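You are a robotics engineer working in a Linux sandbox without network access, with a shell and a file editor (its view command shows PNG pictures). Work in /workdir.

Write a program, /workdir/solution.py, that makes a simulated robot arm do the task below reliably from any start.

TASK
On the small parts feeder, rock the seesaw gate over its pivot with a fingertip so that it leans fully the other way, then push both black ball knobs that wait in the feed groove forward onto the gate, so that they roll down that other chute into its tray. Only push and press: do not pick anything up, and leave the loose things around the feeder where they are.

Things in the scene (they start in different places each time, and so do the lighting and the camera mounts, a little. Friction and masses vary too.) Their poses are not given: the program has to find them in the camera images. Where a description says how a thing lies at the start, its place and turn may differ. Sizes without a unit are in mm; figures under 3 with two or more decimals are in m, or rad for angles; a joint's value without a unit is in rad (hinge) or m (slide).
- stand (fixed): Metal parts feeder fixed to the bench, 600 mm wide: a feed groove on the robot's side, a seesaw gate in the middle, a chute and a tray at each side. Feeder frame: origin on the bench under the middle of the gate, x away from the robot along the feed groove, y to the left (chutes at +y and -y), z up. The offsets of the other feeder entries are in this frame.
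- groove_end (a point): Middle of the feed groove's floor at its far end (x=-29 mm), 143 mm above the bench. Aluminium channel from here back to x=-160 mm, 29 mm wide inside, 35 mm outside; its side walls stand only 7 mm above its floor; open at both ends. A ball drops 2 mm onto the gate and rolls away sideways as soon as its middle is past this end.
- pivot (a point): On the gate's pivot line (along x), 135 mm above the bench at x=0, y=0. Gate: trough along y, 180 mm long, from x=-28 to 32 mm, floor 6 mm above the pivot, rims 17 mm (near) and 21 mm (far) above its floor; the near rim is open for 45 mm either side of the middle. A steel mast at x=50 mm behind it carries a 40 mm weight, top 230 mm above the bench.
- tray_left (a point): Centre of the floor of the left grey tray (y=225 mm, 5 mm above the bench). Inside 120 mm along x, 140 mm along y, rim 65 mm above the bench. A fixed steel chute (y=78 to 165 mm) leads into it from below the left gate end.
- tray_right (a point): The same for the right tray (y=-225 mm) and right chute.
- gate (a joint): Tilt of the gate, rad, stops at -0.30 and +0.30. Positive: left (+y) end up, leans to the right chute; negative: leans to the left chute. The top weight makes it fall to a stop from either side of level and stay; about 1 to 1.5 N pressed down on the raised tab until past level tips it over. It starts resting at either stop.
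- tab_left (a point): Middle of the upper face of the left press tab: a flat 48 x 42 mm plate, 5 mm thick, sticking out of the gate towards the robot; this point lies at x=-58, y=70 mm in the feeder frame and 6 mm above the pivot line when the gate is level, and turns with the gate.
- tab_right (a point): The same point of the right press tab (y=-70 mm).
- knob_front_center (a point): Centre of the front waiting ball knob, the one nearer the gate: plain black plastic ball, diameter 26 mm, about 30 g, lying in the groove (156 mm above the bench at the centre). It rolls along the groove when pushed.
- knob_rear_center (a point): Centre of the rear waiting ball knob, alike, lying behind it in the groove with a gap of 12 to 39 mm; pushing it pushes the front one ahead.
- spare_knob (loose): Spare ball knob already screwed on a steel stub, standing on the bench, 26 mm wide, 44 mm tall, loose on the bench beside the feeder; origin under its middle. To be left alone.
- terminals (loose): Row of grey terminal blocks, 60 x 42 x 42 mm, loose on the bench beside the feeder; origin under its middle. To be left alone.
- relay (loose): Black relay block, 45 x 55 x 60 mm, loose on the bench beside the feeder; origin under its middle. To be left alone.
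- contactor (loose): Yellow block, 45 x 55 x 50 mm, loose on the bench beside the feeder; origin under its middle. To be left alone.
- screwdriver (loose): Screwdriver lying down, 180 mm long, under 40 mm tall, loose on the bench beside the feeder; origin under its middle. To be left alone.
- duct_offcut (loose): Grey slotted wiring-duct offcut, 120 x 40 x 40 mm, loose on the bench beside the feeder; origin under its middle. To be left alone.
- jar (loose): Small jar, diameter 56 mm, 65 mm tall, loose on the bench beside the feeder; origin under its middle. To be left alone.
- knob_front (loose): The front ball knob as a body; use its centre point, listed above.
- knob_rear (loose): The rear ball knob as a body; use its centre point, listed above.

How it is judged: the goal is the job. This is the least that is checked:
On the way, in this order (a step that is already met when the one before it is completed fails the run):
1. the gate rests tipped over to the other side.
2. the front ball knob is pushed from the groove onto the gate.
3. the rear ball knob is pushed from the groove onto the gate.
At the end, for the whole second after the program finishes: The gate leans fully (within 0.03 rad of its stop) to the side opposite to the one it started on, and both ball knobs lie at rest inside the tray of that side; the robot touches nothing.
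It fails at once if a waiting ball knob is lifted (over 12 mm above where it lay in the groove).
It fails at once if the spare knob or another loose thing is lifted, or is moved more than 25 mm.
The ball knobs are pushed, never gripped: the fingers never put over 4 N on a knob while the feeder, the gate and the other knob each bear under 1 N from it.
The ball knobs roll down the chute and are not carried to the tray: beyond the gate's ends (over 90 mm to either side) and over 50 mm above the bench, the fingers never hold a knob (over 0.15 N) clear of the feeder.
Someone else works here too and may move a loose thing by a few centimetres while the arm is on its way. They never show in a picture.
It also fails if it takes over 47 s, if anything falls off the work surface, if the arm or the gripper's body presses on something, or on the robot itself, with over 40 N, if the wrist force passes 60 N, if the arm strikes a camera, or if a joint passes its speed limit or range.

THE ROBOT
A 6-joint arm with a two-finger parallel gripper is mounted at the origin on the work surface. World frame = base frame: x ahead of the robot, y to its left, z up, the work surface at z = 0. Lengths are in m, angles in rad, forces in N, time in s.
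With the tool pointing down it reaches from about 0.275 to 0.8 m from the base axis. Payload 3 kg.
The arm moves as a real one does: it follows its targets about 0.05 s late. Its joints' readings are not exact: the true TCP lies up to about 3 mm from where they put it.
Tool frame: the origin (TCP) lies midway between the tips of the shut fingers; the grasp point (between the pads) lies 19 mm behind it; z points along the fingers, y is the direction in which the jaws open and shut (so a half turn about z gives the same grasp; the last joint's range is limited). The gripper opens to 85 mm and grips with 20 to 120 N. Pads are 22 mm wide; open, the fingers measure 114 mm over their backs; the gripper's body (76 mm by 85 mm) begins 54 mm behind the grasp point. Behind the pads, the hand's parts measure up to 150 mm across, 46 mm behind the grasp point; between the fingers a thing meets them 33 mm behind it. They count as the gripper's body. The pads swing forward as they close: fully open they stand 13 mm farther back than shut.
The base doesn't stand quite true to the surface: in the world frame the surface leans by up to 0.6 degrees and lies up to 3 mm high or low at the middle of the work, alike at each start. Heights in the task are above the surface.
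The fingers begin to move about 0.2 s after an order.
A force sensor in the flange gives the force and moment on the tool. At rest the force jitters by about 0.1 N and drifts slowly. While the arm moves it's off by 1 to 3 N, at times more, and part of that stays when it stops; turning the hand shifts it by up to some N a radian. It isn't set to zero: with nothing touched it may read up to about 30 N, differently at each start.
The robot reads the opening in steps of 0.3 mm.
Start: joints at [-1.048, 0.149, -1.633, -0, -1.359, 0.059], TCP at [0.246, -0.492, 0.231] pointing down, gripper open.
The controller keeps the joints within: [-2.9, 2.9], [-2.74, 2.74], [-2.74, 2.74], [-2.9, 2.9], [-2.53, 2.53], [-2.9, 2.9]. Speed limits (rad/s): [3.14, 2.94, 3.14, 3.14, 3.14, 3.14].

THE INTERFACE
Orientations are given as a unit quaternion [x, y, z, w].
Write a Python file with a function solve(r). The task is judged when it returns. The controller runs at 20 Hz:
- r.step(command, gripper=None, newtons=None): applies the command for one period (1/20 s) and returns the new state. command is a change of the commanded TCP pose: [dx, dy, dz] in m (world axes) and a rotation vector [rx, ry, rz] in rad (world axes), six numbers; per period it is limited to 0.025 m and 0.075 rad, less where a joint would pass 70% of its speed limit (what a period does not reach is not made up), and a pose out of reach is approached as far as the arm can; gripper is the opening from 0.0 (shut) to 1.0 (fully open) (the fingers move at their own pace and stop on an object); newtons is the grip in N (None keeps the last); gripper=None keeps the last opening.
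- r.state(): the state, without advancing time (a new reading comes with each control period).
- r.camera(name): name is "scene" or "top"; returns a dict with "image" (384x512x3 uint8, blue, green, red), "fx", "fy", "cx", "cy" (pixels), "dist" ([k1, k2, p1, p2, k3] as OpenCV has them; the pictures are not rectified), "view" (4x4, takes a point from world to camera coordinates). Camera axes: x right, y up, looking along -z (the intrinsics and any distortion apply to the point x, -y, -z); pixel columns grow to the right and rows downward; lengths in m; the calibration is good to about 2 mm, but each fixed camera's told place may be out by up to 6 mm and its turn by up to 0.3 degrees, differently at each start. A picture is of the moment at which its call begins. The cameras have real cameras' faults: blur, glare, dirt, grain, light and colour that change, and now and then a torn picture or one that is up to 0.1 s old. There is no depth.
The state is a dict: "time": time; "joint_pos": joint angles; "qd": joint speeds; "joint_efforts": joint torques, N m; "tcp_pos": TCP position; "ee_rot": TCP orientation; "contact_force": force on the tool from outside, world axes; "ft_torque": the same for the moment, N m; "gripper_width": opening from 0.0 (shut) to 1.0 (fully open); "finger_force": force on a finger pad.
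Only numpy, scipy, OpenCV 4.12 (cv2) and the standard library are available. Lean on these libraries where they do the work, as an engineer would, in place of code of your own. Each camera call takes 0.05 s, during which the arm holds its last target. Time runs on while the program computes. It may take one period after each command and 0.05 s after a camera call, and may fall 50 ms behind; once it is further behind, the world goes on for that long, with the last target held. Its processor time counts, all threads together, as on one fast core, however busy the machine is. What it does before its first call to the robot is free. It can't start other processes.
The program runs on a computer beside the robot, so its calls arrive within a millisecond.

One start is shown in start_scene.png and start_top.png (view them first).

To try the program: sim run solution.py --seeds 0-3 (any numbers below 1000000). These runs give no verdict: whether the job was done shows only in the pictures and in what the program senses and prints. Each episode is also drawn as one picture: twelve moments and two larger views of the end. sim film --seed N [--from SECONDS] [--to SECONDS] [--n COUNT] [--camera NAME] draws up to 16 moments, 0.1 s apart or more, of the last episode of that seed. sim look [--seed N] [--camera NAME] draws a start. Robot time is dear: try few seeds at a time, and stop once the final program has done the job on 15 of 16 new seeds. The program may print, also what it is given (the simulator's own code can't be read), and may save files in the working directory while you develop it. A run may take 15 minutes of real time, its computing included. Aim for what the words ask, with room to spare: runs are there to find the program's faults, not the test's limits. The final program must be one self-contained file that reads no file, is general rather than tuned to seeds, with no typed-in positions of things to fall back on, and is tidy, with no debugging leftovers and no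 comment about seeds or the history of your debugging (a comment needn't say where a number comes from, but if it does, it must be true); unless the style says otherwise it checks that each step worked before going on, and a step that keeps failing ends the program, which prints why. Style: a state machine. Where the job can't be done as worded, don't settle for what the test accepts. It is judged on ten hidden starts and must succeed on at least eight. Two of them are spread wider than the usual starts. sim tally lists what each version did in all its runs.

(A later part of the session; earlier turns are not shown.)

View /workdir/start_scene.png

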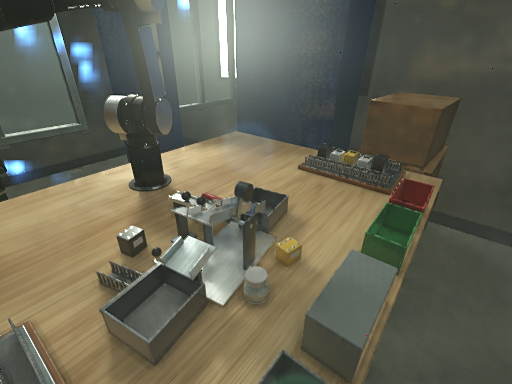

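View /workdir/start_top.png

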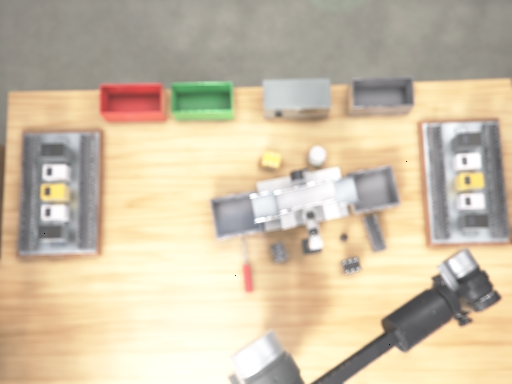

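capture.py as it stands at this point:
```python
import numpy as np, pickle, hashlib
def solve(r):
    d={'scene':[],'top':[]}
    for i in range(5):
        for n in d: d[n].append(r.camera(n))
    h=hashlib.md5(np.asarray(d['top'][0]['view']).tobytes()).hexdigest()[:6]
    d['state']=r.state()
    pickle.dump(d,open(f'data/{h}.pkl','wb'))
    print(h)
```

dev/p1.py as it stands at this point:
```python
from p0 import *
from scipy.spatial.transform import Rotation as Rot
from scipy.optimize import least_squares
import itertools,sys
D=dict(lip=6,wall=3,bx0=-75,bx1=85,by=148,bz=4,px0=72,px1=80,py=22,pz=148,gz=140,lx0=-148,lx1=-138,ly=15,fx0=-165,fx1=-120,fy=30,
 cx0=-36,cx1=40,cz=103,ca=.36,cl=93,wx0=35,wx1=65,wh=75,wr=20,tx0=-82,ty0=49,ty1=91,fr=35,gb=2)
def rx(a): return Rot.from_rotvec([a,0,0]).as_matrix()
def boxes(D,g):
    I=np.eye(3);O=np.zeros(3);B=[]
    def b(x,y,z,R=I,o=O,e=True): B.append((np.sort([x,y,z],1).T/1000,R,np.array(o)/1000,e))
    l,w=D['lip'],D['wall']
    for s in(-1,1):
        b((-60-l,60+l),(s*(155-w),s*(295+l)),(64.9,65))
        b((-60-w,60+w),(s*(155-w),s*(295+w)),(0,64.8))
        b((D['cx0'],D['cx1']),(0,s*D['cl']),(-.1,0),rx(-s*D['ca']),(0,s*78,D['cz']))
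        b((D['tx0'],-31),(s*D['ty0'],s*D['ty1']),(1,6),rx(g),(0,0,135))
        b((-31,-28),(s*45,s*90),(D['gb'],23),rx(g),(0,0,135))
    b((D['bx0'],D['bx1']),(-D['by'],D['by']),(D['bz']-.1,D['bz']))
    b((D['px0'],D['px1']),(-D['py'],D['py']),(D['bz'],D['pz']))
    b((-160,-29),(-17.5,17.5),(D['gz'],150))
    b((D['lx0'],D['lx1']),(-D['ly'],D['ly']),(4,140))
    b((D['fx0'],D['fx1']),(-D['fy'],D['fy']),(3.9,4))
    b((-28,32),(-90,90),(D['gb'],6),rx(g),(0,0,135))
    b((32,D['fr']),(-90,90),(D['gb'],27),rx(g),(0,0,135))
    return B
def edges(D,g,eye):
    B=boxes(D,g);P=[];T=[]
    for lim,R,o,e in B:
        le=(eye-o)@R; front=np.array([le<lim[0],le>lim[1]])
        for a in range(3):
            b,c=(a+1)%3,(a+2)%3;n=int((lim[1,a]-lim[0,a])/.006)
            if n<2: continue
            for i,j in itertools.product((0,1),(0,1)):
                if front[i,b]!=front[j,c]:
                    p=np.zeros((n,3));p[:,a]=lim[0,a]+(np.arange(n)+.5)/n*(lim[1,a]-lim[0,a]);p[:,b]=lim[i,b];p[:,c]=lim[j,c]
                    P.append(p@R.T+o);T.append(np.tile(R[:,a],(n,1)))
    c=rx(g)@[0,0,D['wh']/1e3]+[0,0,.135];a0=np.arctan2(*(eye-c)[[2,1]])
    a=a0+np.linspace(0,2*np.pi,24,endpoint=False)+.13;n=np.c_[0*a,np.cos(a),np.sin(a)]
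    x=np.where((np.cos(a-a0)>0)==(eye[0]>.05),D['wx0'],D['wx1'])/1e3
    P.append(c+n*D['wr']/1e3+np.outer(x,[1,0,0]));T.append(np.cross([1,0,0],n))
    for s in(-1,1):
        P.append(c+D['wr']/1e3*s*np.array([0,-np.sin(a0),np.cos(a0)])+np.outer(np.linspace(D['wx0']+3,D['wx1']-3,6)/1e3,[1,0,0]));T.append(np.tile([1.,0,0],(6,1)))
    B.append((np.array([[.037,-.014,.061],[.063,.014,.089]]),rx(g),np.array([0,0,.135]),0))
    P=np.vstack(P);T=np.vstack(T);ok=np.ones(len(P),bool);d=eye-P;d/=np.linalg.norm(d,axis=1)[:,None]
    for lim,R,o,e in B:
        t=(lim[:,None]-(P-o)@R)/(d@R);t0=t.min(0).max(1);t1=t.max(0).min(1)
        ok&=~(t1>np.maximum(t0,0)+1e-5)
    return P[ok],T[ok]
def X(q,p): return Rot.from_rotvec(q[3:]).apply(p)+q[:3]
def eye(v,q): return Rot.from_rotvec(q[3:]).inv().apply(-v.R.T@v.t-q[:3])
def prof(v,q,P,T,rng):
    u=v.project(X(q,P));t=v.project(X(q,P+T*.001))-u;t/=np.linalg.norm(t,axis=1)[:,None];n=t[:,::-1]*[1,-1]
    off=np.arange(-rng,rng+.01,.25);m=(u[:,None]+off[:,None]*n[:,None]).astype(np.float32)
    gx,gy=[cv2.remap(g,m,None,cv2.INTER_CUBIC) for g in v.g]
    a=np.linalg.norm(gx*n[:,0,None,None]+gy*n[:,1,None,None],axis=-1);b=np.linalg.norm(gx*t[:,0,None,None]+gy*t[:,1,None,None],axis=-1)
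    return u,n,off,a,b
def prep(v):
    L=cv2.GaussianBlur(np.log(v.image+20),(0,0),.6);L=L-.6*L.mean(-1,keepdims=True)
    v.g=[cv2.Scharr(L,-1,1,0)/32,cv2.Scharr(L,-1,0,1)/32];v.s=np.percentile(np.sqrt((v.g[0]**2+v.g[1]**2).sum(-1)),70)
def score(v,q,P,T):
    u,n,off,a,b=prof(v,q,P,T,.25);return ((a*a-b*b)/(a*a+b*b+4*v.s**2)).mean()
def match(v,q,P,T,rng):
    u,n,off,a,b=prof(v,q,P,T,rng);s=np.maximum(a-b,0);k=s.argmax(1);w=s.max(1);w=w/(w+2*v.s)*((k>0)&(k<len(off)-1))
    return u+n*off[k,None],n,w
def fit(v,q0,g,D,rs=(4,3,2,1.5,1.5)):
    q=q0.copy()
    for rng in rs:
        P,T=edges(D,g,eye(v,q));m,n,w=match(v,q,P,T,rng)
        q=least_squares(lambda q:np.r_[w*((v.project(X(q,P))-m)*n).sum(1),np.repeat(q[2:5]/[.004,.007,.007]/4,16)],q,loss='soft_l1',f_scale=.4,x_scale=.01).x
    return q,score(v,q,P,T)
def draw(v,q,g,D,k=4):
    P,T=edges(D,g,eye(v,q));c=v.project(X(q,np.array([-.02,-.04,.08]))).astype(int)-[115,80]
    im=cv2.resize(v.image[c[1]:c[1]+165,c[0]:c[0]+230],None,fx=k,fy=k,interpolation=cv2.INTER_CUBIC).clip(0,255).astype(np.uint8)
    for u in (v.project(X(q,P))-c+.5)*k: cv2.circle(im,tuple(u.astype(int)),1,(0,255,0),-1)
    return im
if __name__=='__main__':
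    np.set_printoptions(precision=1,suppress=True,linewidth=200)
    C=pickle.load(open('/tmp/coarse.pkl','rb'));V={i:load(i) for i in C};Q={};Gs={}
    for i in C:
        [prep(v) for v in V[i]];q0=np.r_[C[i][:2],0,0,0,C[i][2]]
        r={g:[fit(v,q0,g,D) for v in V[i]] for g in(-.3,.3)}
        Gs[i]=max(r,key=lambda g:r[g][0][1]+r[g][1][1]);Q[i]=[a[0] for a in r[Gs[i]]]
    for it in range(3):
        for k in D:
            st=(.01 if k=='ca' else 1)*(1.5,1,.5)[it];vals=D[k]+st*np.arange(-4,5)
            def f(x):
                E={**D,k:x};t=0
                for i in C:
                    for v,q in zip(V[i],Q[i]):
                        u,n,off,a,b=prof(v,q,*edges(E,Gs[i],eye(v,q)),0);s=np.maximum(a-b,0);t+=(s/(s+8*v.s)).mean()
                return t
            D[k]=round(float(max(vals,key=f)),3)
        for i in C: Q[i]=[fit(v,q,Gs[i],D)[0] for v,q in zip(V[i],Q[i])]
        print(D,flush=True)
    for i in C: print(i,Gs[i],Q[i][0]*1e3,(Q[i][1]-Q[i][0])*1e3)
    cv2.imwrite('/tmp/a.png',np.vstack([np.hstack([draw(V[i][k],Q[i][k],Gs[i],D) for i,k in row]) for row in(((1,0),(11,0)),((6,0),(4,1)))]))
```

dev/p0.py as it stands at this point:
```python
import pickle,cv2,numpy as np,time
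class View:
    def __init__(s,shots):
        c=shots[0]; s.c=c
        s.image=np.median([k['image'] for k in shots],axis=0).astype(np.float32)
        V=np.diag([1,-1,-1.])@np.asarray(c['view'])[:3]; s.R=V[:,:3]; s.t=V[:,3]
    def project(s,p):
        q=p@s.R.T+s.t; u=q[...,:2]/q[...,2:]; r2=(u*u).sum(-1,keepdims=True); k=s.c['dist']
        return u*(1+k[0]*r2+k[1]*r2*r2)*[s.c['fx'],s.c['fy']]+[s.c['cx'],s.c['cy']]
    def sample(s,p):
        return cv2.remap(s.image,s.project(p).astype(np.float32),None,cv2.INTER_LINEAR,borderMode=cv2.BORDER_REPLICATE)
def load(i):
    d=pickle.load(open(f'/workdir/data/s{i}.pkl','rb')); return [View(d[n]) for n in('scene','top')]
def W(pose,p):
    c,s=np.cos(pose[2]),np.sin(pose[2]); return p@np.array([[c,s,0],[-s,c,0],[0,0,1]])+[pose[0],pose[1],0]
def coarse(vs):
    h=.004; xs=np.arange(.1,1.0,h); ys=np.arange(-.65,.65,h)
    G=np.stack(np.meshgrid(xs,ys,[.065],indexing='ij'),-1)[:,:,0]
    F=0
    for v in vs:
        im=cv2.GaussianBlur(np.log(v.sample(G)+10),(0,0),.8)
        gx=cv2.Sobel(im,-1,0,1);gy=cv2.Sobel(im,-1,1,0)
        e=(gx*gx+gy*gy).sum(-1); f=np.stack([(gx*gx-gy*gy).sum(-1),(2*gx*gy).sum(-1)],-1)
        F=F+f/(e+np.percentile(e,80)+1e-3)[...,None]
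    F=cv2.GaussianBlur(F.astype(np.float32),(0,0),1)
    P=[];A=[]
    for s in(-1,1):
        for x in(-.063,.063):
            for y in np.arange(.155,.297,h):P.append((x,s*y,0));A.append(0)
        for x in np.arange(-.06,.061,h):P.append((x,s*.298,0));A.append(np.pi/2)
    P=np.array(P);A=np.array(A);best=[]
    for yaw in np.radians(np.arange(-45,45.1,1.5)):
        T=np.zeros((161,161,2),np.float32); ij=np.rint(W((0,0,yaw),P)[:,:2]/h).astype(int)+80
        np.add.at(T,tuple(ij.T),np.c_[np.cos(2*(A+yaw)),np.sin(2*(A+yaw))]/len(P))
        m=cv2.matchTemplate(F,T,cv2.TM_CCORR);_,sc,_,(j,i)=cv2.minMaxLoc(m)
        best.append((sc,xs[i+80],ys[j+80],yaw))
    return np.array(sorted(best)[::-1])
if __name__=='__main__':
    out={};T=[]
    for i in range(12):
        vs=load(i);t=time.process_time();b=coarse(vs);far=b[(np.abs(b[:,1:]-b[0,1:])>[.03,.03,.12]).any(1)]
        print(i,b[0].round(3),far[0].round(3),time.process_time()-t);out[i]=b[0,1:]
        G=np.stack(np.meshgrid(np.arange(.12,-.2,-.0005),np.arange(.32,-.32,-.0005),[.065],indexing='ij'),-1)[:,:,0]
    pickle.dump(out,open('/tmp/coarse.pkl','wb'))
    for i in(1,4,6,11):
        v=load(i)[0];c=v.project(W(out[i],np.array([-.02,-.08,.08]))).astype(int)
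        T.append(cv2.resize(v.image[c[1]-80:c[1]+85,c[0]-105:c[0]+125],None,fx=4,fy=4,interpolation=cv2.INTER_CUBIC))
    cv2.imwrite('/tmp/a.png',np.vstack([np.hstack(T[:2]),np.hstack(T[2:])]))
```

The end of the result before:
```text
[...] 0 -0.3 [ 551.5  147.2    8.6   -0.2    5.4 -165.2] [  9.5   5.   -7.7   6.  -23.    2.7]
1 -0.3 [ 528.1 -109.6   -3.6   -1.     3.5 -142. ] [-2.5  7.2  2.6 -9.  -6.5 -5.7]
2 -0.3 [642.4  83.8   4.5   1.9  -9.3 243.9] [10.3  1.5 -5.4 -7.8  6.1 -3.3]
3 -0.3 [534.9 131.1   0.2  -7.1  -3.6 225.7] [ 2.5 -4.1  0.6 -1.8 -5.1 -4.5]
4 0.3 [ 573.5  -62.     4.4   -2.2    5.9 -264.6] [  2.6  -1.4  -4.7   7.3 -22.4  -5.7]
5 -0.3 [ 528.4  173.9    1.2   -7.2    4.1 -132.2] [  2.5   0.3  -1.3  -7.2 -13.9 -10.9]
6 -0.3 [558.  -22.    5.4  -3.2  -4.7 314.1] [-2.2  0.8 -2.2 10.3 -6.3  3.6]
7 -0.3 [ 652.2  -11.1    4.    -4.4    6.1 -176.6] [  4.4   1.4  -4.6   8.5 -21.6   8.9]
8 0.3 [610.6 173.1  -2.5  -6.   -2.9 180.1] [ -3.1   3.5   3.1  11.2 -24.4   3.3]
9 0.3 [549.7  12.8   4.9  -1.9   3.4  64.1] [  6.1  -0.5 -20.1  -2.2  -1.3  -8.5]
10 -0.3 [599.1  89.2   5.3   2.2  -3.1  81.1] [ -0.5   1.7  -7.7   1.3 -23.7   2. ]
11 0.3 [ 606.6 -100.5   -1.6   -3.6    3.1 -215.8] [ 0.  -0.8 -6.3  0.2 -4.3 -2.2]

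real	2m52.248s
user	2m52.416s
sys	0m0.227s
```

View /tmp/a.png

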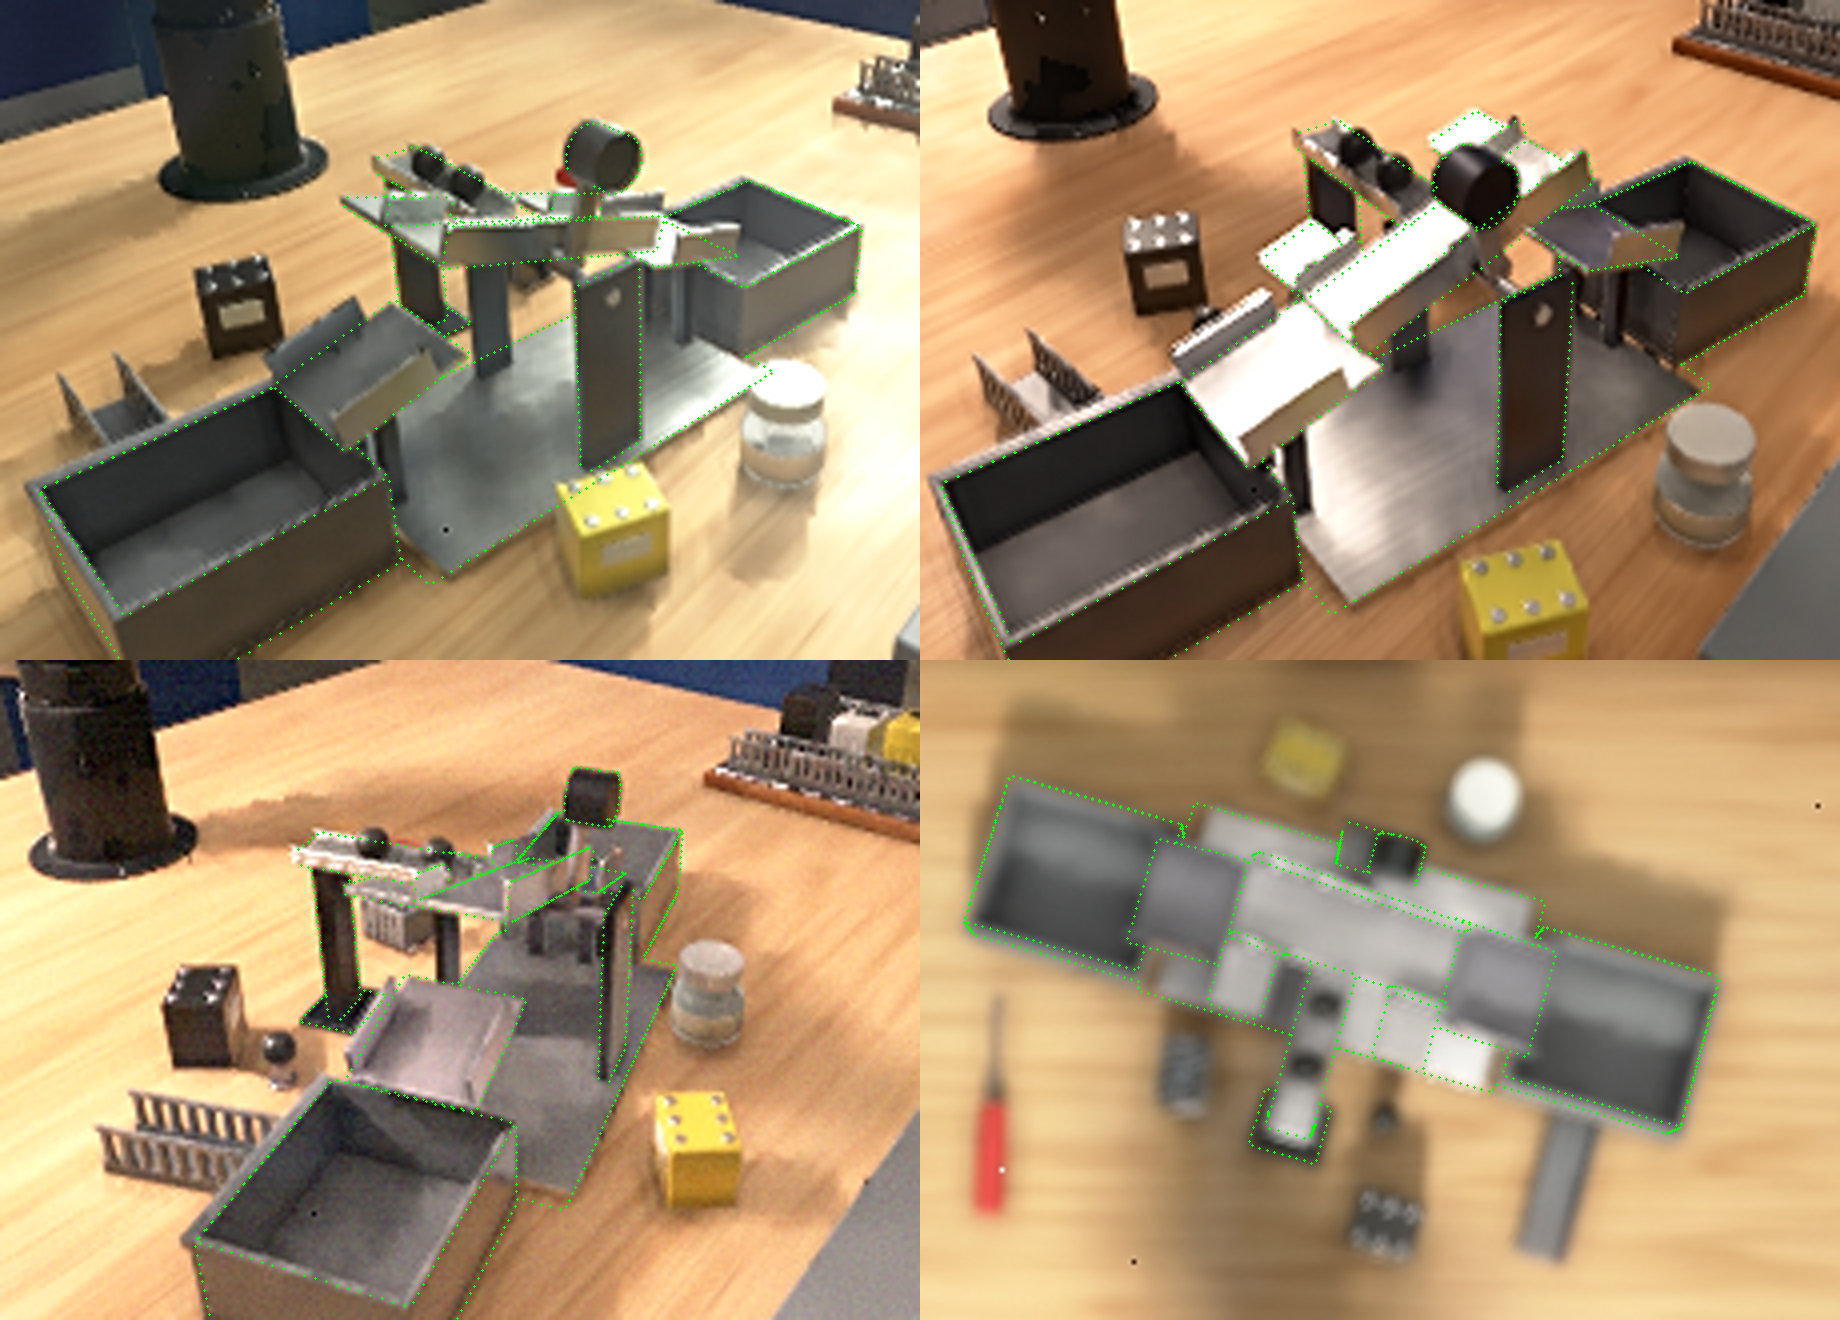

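```bash
cd /workdir; sim run capture.py --seeds 12-27 > /tmp/o.txt; i=12; for h in $(grep -A1 printed /tmp/o.txt | grep -oE '^ +[0-9a-f]{6}$'); do mv data/$h.pkl data/s$i.pkl; i=$((i+1)); done
cd dev; sed -i 's/for i in range(12)/for i in range(28)/' p0.py; python3 p0.py | tail -16
python3 - <<'E'
s=open('p1.py').read()
s=s.replace("def rx(a)","D.update(lip=8,wall=4,by=140,bx0=-75,bx1=85,bz=6,px0=72,px1=80,py=24,pz=145,cx0=-44,cx1=42,cz=102,ca=.3,cl=90,lx0=-150,lx1=-138,ly=17,fx0=-168,fx1=-122,nx0=-48,nx1=-38,ny=15,lz=61,gz=139)\ndef rx(a)")
s=s.replace("(64.9,65))","(D['lz'],65));b((-60,60),(s*155,s*295),(65,65.05))").replace("(0,64.8))","(0,D['lz']))")
s=s.replace("    b((-160,-29)","    b((D['nx0'],D['nx1']),(-D['ny'],D['ny']),(D['bz'],139))\n    b((-160,-29)")
s=s.replace("L=cv2.GaussianBlur(np.log(v.image+20),(0,0),.6)","L=cv2.GaussianBlur(v.image,(0,0),.5)")
s=s.replace("        for k in D:\n","        for k in D:\n            if k in('wr','ty0','ty1','tx0'): continue\n")
s=s.replace("for i in C:\n                    for v,q","for i in list(C)[it%2::2]:\n                    for v,q").replace("np.arange(-4,5)","np.arange(-3,4)").replace("(1.5,1,.5)","(1,1,.5)")
open('p1.py','w').write(s)
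E
time python3 p1.py
```

View /tmp/a.png

```text
12 [ 0.989  0.548  0.038 -0.209] [ 0.455  0.572  0.03  -0.34 ] 0.255584249
13 [ 1.03   0.648  0.086 -0.157] [ 0.578  0.676  0.082 -0.026] 0.2295808079999997
14 [ 1.051  0.568 -0.074  0.131] [ 0.54   0.6   -0.066  0.262] 0.2402312120000003
15 [ 1.144  0.596 -0.038 -0.288] [ 0.551  0.628 -0.046 -0.157] 0.24050882299999987
16 [ 1.06   0.536  0.086 -0.262] [ 0.603  0.56   0.074 -0.393] 0.23725368100000033
17 [ 0.997  0.6   -0.158 -0.079] [ 0.541  0.628 -0.162 -0.209] 0.25493723799999923
18 [ 1.059  0.524 -0.162  0.   ] [ 0.556  0.556 -0.162  0.131] 0.23056738899999996
19 [ 1.047  0.492 -0.182 -0.052] [ 0.684  0.52  -0.182  0.079] 0.25095081699999966
20 [ 1.136  0.532 -0.138 -0.105] [ 0.677  0.56  -0.138  0.026] 0.24281457300000042
21 [ 0.824  0.524 -0.086 -0.262] [ 0.578  0.552 -0.086 -0.131] 0.23467780000000005
22 [ 1.199  0.572 -0.01  -0.183] [ 0.568  0.6   -0.014 -0.052] 0.22929766800000007
23 [ 1.055  0.584 -0.038 -0.262] [ 0.637  0.608 -0.042 -0.131] 0.22543307699999993
24 [ 0.871  0.58  -0.026  0.183] [ 0.558  0.604 -0.022  0.052] 0.23417420999999994
25 [0.908 0.628 0.042 0.052] [ 0.567  0.656  0.042 -0.079] 0.24052844200000045
26 [0.967 0.56  0.002 0.314] [0.546 0.584 0.01  0.183] 0.23589853099999925
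27 [ 1.036  0.532 -0.014 -0.105] [ 0.54   0.56  -0.018 -0.236] 0.23104093899999967
{'lip': 5.0, 'wall': 3.0, 'bx0': -72.0, 'bx1': 88.0, 'by': 140.0, 'bz': 8.0, 'px0': 75.0, 'px1': 83.0, 'py': 23.0, 'pz': 143.0, 'gz': 138.0, 'lx0': -148.0, 'lx1': -138.0, 'ly': 17.0, 'fx0': -166.0, 'fx1': -119.0, 'fy': 30.0, 'cx0': -43.0, 'cx1': 43.0, 'cz': 104.0, 'ca': 0.29, 'cl': 91.0, 'wx0': 38.0, 'wx1': 66.0, 'wh': 75.0, 'wr': 20, 'tx0': -82, 'ty0': 49, 'ty1': 91, 'fr': 35.0, 'gb': 1.0, 'nx0': -51.0, 'nx1': -41.0, 'ny': 12.0, 'lz': 64.0}
{'lip': 2.0, 'wall': 4.0, 'bx0': -69.0, 'bx1': 91.0, 'by': 140.0, 'bz': 5.0, 'px0': 76.0, 'px1': 86.0, 'py': 23.0, 'pz': 143.0, 'gz': 138.0, 'lx0': -147.0, 'lx1': -138.0, 'ly': 18.0, 'fx0': -168.0, 'fx1': -119.0, 'fy': 30.0, 'cx0': -43.0, 'cx1': 44.0, 'cz': 104.0, 'ca': 0.27, 'cl': 91.0, 'wx0': 39.0, 'wx1': 67.0, 'wh': 75.0, 'wr': 20, 'tx0': -82, 'ty0': 49, 'ty1': 91, 'fr': 34.0, 'gb': 1.0, 'nx0': -54.0, 'nx1': -43.0, 'ny': 12.0, 'lz': 64.0}
{'lip': 1.5, 'wall': 3.5, 'bx0': -69.5, 'bx1': 92.5, 'by': 139.5, 'bz': 5.0, 'px0': 77.0, 'px1': 85.5, 'py': 23.0, 'pz': 143.0, 'gz': 138.0, 'lx0': -147.0, 'lx1': -138.5, 'ly': 18.0, 'fx0': -167.0, 'fx1': -119.0, 'fy': 30.0, 'cx0': -43.5, 'cx1': 45.0, 'cz': 103.5, 'ca': 0.27, 'cl': 91.0, 'wx0': 39.5, 'wx1': 67.5, 'wh': 75.0, 'wr': 20, 'tx0': -82, 'ty0': 49, 'ty1': 91, 'fr': 35.0, 'gb': 1.5, 'nx0': -54.0, 'nx1': -44.0, 'ny': 11.5, 'lz': 64.5}
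0 -0.3 [ 552.4  145.    10.8    0.1   11.1 -164.3] [  6.1   5.9  -1.    3.2 -24.    1.6]
1 -0.3 [ 529.8 -112.1   -0.9   -0.9    9.2 -139.7] [-5.9 11.5  7.5 -5.  -7.2 -4.8]
2 -0.3 [641.3  84.1   4.7  -2.3  -6.6 244.9] [ 7.9  1.8 -0.1  0.1 10.2 -0.1]
3 -0.3 [534.2 131.8   1.2  -9.7  -2.7 229. ] [ 1.6 -2.9  7.2  7.8 -5.5 -7.7]
4 0.3 [ 574.   -63.7    6.7    1.4   16.4 -264.2] [ -1.4  -0.1   1.1   2.5 -22.1  -6.6]
5 -0.3 [ 527.7  175.7    1.6   -7.8    7.1 -127.1] [  1.2   0.    6.5   1.1 -12.7 -16.1]
6 -0.3 [558.8 -22.9   7.   -7.8  -3.1 315.3] [-6.4 -0.5  6.8  7.9  0.1 -6. ]
7 -0.3 [ 652.5  -11.6    5.5   -3.4   11.2 -175.4] [  0.2   0.9   2.2   6.1 -19.5   3.8]
8 0.3 [613.3 169.1  -0.  -16.4  -8.4 182.7] [-10.2   5.3  14.   22.1 -15.3   3.3]
9 0.3 [549.6  12.9   5.7  -2.9   5.2  67.3] [  7.    0.4 -18.3  -1.4  -5.6 -11.9]
10 -0.3 [599.8  88.    6.5  -3.3  -1.2  83.4] [ -2.5   2.4  -0.1   7.1 -32.3  -1.9]
11 0.3 [ 607.4 -101.9    0.8   -1.9    9.9 -214.7] [-2.3  1.  -2.6 -1.6 -8.2 -5.5]
12 -0.3 [ 545.3   40.    -2.8   -7.3   10.7 -201.5] [-1.   4.  12.7  6.2 -7.3 -5.3]
13 -0.3 [ 648.5   83.5    2.9   -4.9    4.6 -150. ] [ 7.6  4.7  5.6  5.4 -4.8 -2.5]
14 0.3 [570.4 -75.3   5.2  -4.3   6.7 129.3] [ -0.2   2.8   4.5   1.2 -16.   -7.5]
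15 0.3 [ 597.7  -38.6    1.5    1.8   12.1 -289.6] [ -0.6   3.7   9.6 -11.6 -50.6  -1.2]
16 0.3 [ 537.9   96.4   -1.8    0.4   15.1 -271.1] [ -3.8 -14.9  13.2 -18.3 -45.8  -6.5]
17 -0.3 [ 606.1 -160.4    3.4   -2.4    4.1  -82. ] [-11.2   9.8   7.2   0.6 -17.   -1.6]
18 -0.3 [ 525.6 -161.9   -0.3   -4.1    9.     4.7] [-1.4  0.3  2.7  2.7 -5.9 -4.3]
19 -0.3 [ 490.6 -182.9    3.6   -2.    14.6  -41.1] [ 11.5   5.    0.1  -2.4 -18.3  -1.9]
20 -0.3 [ 533.4 -134.     3.4   -3.7    8.6  -90.8] [ -3.6  -2.7  11.9  -1.9 -11.3   2.4]
21 0.3 [ 525.4  -92.9    8.2    3.5   11.7 -261. ] [  8.7  11.    5.8  -1.7 -14.2   0.6]
22 0.3 [ 572.6  -11.6    2.8   -0.9   13.2 -174.1] [  1.3  -1.5   9.    4.  -14.9  -3.4]
23 -0.3 [ 584.5  -36.     3.9   -3.3    9.3 -245.7] [ 0.6 -4.   5.3  5.3 -9.7 -6.2]
24 -0.3 [582.3 -31.   -0.2 -10.4   3.  173.3] [ -4.7   9.8   7.8   8.5 -11.5  -2.5]
25 -0.3 [636.1  43.    0.9  -5.8   4.7  31.5] [-9.2  5.1  1.6 -0.8 -2.7  2.7]
26 0.3 [570.1   1.    5.2 -10.6  -4.6 326.8] [-12.4   2.3  -1.8  11.2   1.9 -19.9]
27 0.3 [ 531.9   -9.1    0.7   -5.5    7.5 -106.8] [ 0.8 -4.8 13.1  3.7 -4.1 -1.4]
[ WARN:0@7.927] global loadsave.cpp:1063 imwrite_ Unsupported depth image for selected encoder is fallbacked to CV_8U.

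real	3m31.171s
user	3m31.505s
sys	0m0.200s
```

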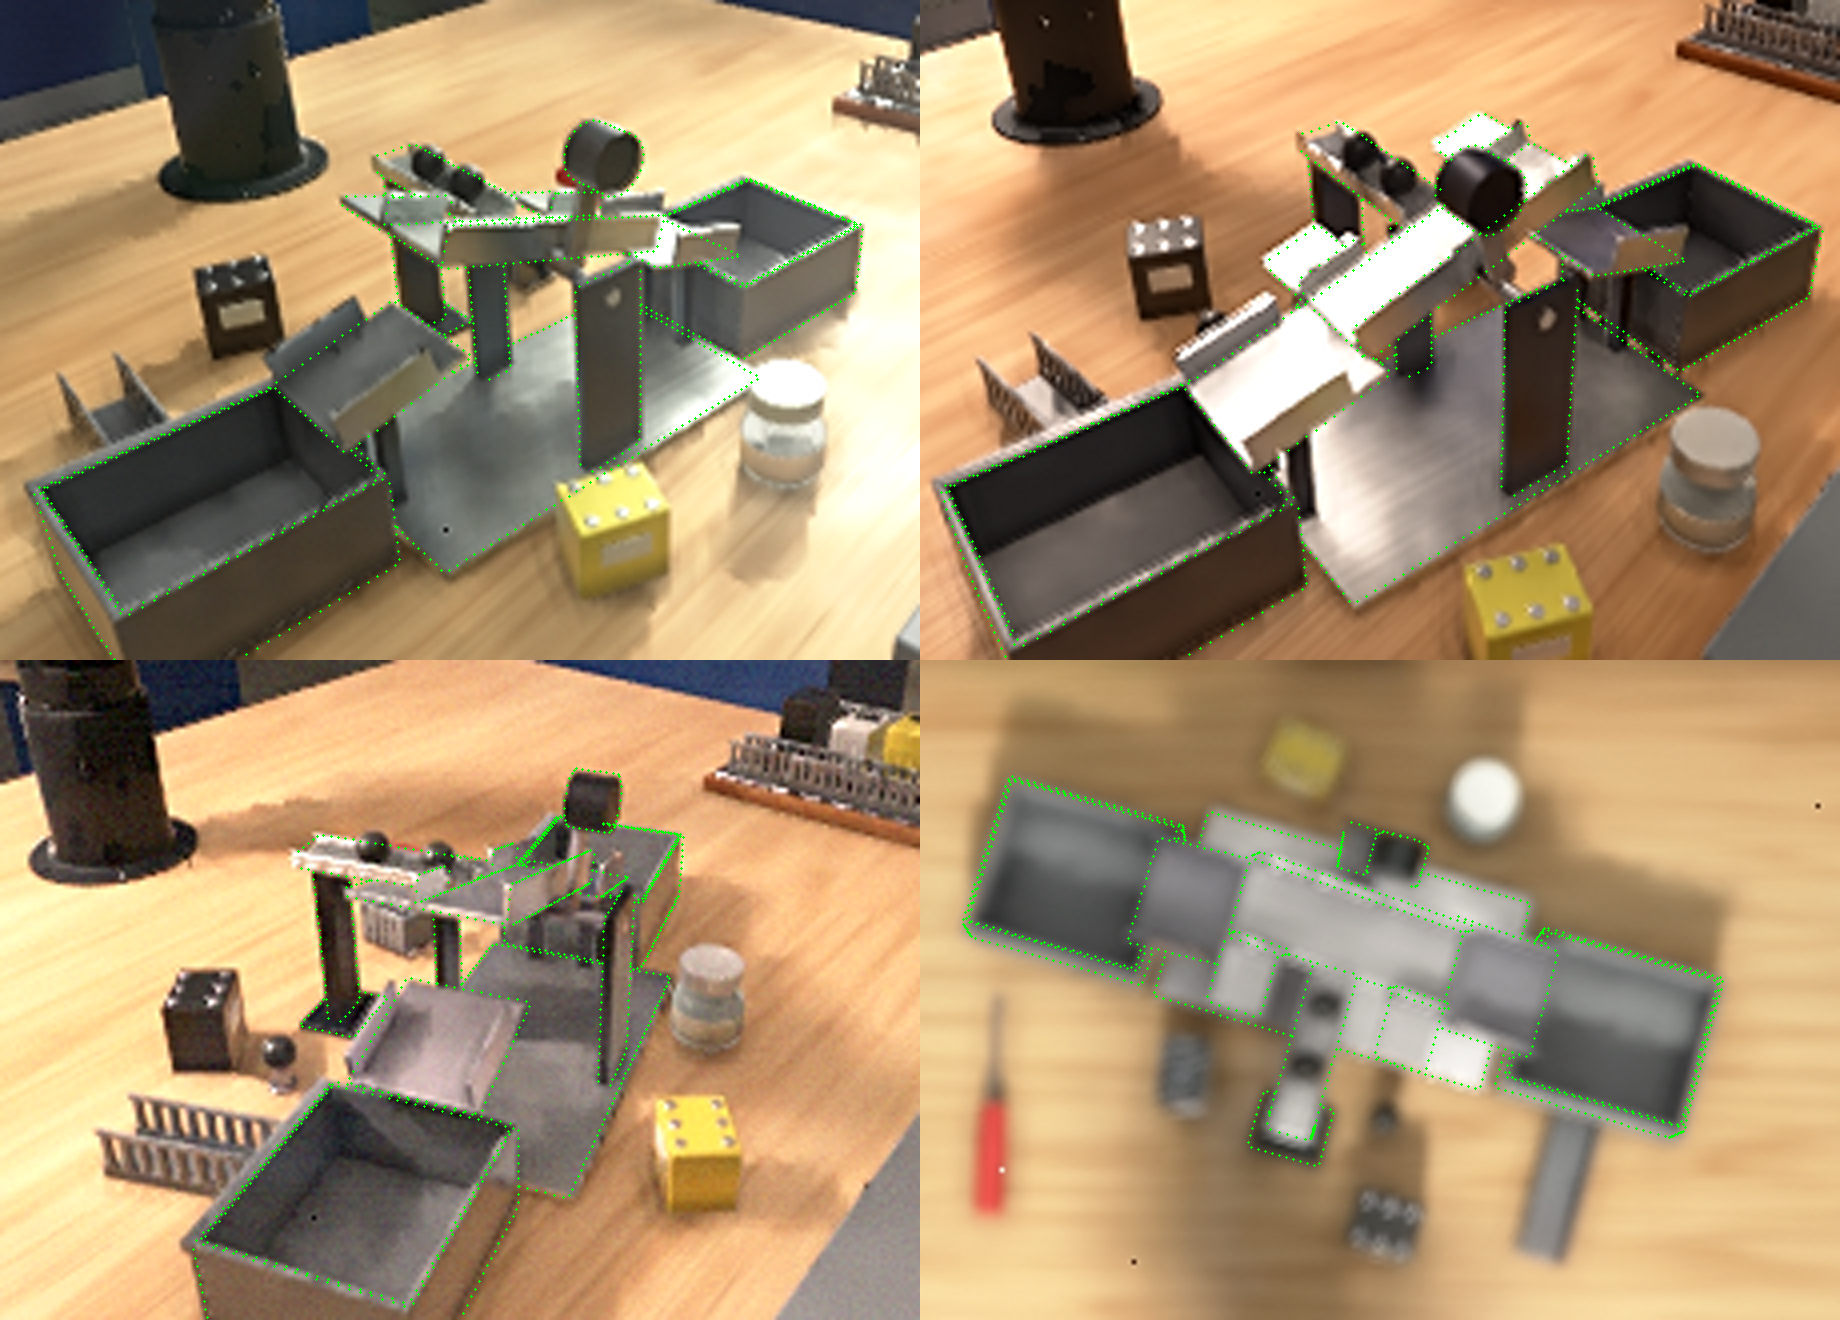

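```bash
cd /workdir/dev; python3 - <<'E'
s=open('p1.py').read()
s=s.replace(";b((-60,60),(s*155,s*295),(65,65.05))","")
s=s.replace("    return u,n,off,a,b\n","""    tray=(np.abs(P[:,1])>.15)&(P[:,2]<.066);c=v.project(X(q,np.c_[0*P[:,0],np.sign(P[:,1])*.225,0*P[:,0]+.04]))
    sg=np.sign(((u-c)*n).sum(1))[:,None];wd=np.array([-.8,0,1.])
    a[tray]=np.maximum(sg*((gx@wd)*n[:,:1]+(gy@wd)*n[:,1:]),0)[tray];b[tray]=np.abs((gx@wd)*t[:,:1]+(gy@wd)*t[:,1:])[tray]
    return u,n,off,a,b
""")
s=s.replace("if k in('wr','ty0','ty1','tx0')","if k in('wr','ty0','ty1','tx0','wh','fr')").replace("/4,16)","/4,48)")
s=s.replace("def rx(a)","D.update(bx0=-70,bx1=90,bz=5,px0=75,px1=83,py=23,pz=145,nx0=-54,nx1=-44,ny=12,lx0=-149,lx1=-139,ly=18,fx1=-120,gb=1,wx0=36,wx1=64,cz=104,ca=.28)\ndef rx(a)")
open('p1.py','w').write(s)
E
python3 p1.py
```

View /tmp/a.png

```text
{'lip': 6.0, 'wall': 7.0, 'bx0': -69.0, 'bx1': 93.0, 'by': 141.0, 'bz': 6.0, 'px0': 77.0, 'px1': 86.0, 'py': 23.0, 'pz': 143.0, 'gz': 138.0, 'lx0': -148.0, 'lx1': -139.0, 'ly': 18.0, 'fx0': -166.0, 'fx1': -118.0, 'fy': 30.0, 'cx0': -43.0, 'cx1': 44.0, 'cz': 104.0, 'ca': 0.28, 'cl': 92.0, 'wx0': 39.0, 'wx1': 67.0, 'wh': 75, 'wr': 20, 'tx0': -82, 'ty0': 49, 'ty1': 91, 'fr': 35, 'gb': 2.0, 'nx0': -54.0, 'nx1': -45.0, 'ny': 12.0, 'lz': 63.0}
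{'lip': 6.0, 'wall': 7.0, 'bx0': -67.0, 'bx1': 96.0, 'by': 143.0, 'bz': 6.0, 'px0': 77.0, 'px1': 87.0, 'py': 23.0, 'pz': 143.0, 'gz': 139.0, 'lx0': -147.0, 'lx1': -140.0, 'ly': 18.0, 'fx0': -166.0, 'fx1': -115.0, 'fy': 30.0, 'cx0': -43.0, 'cx1': 44.0, 'cz': 103.0, 'ca': 0.26, 'cl': 92.0, 'wx0': 40.0, 'wx1': 68.0, 'wh': 75, 'wr': 20, 'tx0': -82, 'ty0': 49, 'ty1': 91, 'fr': 35, 'gb': 1.0, 'nx0': -55.0, 'nx1': -44.0, 'ny': 12.0, 'lz': 66.0}
{'lip': 4.5, 'wall': 5.5, 'bx0': -68.5, 'bx1': 97.0, 'by': 142.0, 'bz': 7.5, 'px0': 77.5, 'px1': 86.5, 'py': 23.5, 'pz': 142.0, 'gz': 140.0, 'lx0': -147.5, 'lx1': -138.5, 'ly': 18.0, 'fx0': -167.5, 'fx1': -116.5, 'fy': 30.0, 'cx0': -43.5, 'cx1': 42.5, 'cz': 102.5, 'ca': 0.245, 'cl': 91.5, 'wx0': 40.0, 'wx1': 68.0, 'wh': 75, 'wr': 20, 'tx0': -82, 'ty0': 49, 'ty1': 91, 'fr': 35, 'gb': 2.0, 'nx0': -54.0, 'nx1': -44.0, 'ny': 12.5, 'lz': 66.0}
0 -0.3 [ 549.2  151.     6.3    1.3    0.2 -163.8] [ 9.1  1.2 -9.3 -0.3 -3.3  0.6]
1 -0.3 [ 526.4 -108.2   -5.1   -3.1   -2.2 -135.6] [-1.2  7.4  2.4  1.2  1.8 -8.8]
2 -0.3 [639.4  87.3   2.1  -1.5  -2.5 257.4] [ 11.   -1.8  -3.1  -1.    3.7 -13.6]
3 -0.3 [532.4 135.4  -1.9  -7.5  -4.2 234.2] [  2.1  -7.    0.2   5.1   5.8 -11.3]
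4 0.3 [ 571.7  -60.8    2.5   -3.4    0.8 -254.9] [  1.8  -3.5  -5.5   4.3  -0.8 -17.6]
5 -0.3 [ 525.8  179.8   -1.7   -5.5   -0.4 -129.1] [  2.6  -2.9  -1.3   1.    3.  -12.1]
6 -0.3 [555.3 -18.8   2.7  -4.6  -2.9 322.5] [-2.3 -4.7 -2.6  5.2  2.1 -7.5]
7 -0.3 [ 649.8   -8.5    2.6   -6.3    6.4 -174.9] [ 5.1 -1.9 -6.8  7.3 -9.5  2.3]
8 0.3 [609.  176.4  -2.5  -4.6  -4.1 193.8] [ -5.2  -1.2   1.4   5.5   1.  -10.7]
9 0.3 [546.5  17.1   1.3  -2.5  -1.   74.3] [ 12.2   0.3  -1.8   2.1  -1.6 -14.3]
10 -0.3 [596.7  92.7   2.9  -1.7  -2.3  94.9] [ -1.6  -2.1  -6.6   3.2  -2.1 -12.7]
11 0.3 [ 605.   -98.8   -3.2   -3.7    0.1 -205.1] [-0.3 -0.   0.8  5.5 -1.1 -8.3]
12 -0.3 [ 544.1   41.1   -5.6   -9.    -3.4 -198.5] [ 1.8  3.2  3.   8.   6.  -9. ]
13 -0.3 [ 647.    87.6   -0.9   -6.4   -2.9 -142.3] [10.7  0.9  0.2  5.7  2.5 -9.1]
14 0.3 [566.7 -70.8   0.3  -2.5  -0.5 136.4] [  3.3  -2.2  -2.    0.4  -0.7 -13.2]
15 0.3 [ 596.1  -36.2   -1.8   -2.7   -0.4 -284.5] [ 0.7  2.1  0.2 -0.1  2.2 -6.4]
16 0.3 [ 536.6   97.4   -3.9   -4.4    0.5 -267.2] [ -4.2 -13.9   2.8  -3.5  -2.5  -9.6]
17 -0.3 [ 603.3 -157.2   -1.2   -3.9   -3.9  -73.4] [ -7.6   5.8  -1.2   5.1   0.9 -10.6]
18 -0.3 [ 522.6 -159.4   -4.2   -5.1   -1.9    9.4] [ 0.8 -0.1  4.9  6.6  3.  -6.1]
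19 -0.3 [ 486.3 -179.5   -1.4   -4.1    1.   -36.1] [14.5  1.2 -3.1  4.8 -0.4 -5.6]
20 -0.3 [ 531.2 -131.9   -0.1   -5.9   -2.1  -80.1] [-0.9 -5.4  0.2  4.9  2.4 -8.8]
21 0.3 [ 523.   -90.6    4.9   -1.4   -1.6 -253.3] [12.3  8.  -5.6  3.3  0.9 -8.3]
22 0.3 [ 570.    -8.9   -0.3   -4.3    4.7 -173.2] [ 6.4 -4.2 -1.5  5.2 -7.4 -3.5]
23 -0.3 [ 582.6  -33.4    0.8   -5.     0.5 -236.7] [  3.9  -6.9  -2.6   6.8  -0.6 -16.3]
24 -0.3 [580.5 -28.2  -3.   -9.2  -0.3 184.3] [ -3.4   6.5   0.4   8.6  -0.1 -14.7]
25 -0.3 [634.2  47.   -2.7  -6.    0.1  40.8] [-5.9  1.9 -0.3  4.  -0.5 -6.9]
26 0.3 [564.6   7.3  -0.7  -3.8   1.1 329.3] [ -7.6  -4.4  -1.9   4.9  -2.8 -17.5]
27 0.3 [ 528.8   -5.3   -3.3   -5.6   -2.4 -102.7] [ 5.2 -8.6  2.7  5.2  5.8 -7.8]
```

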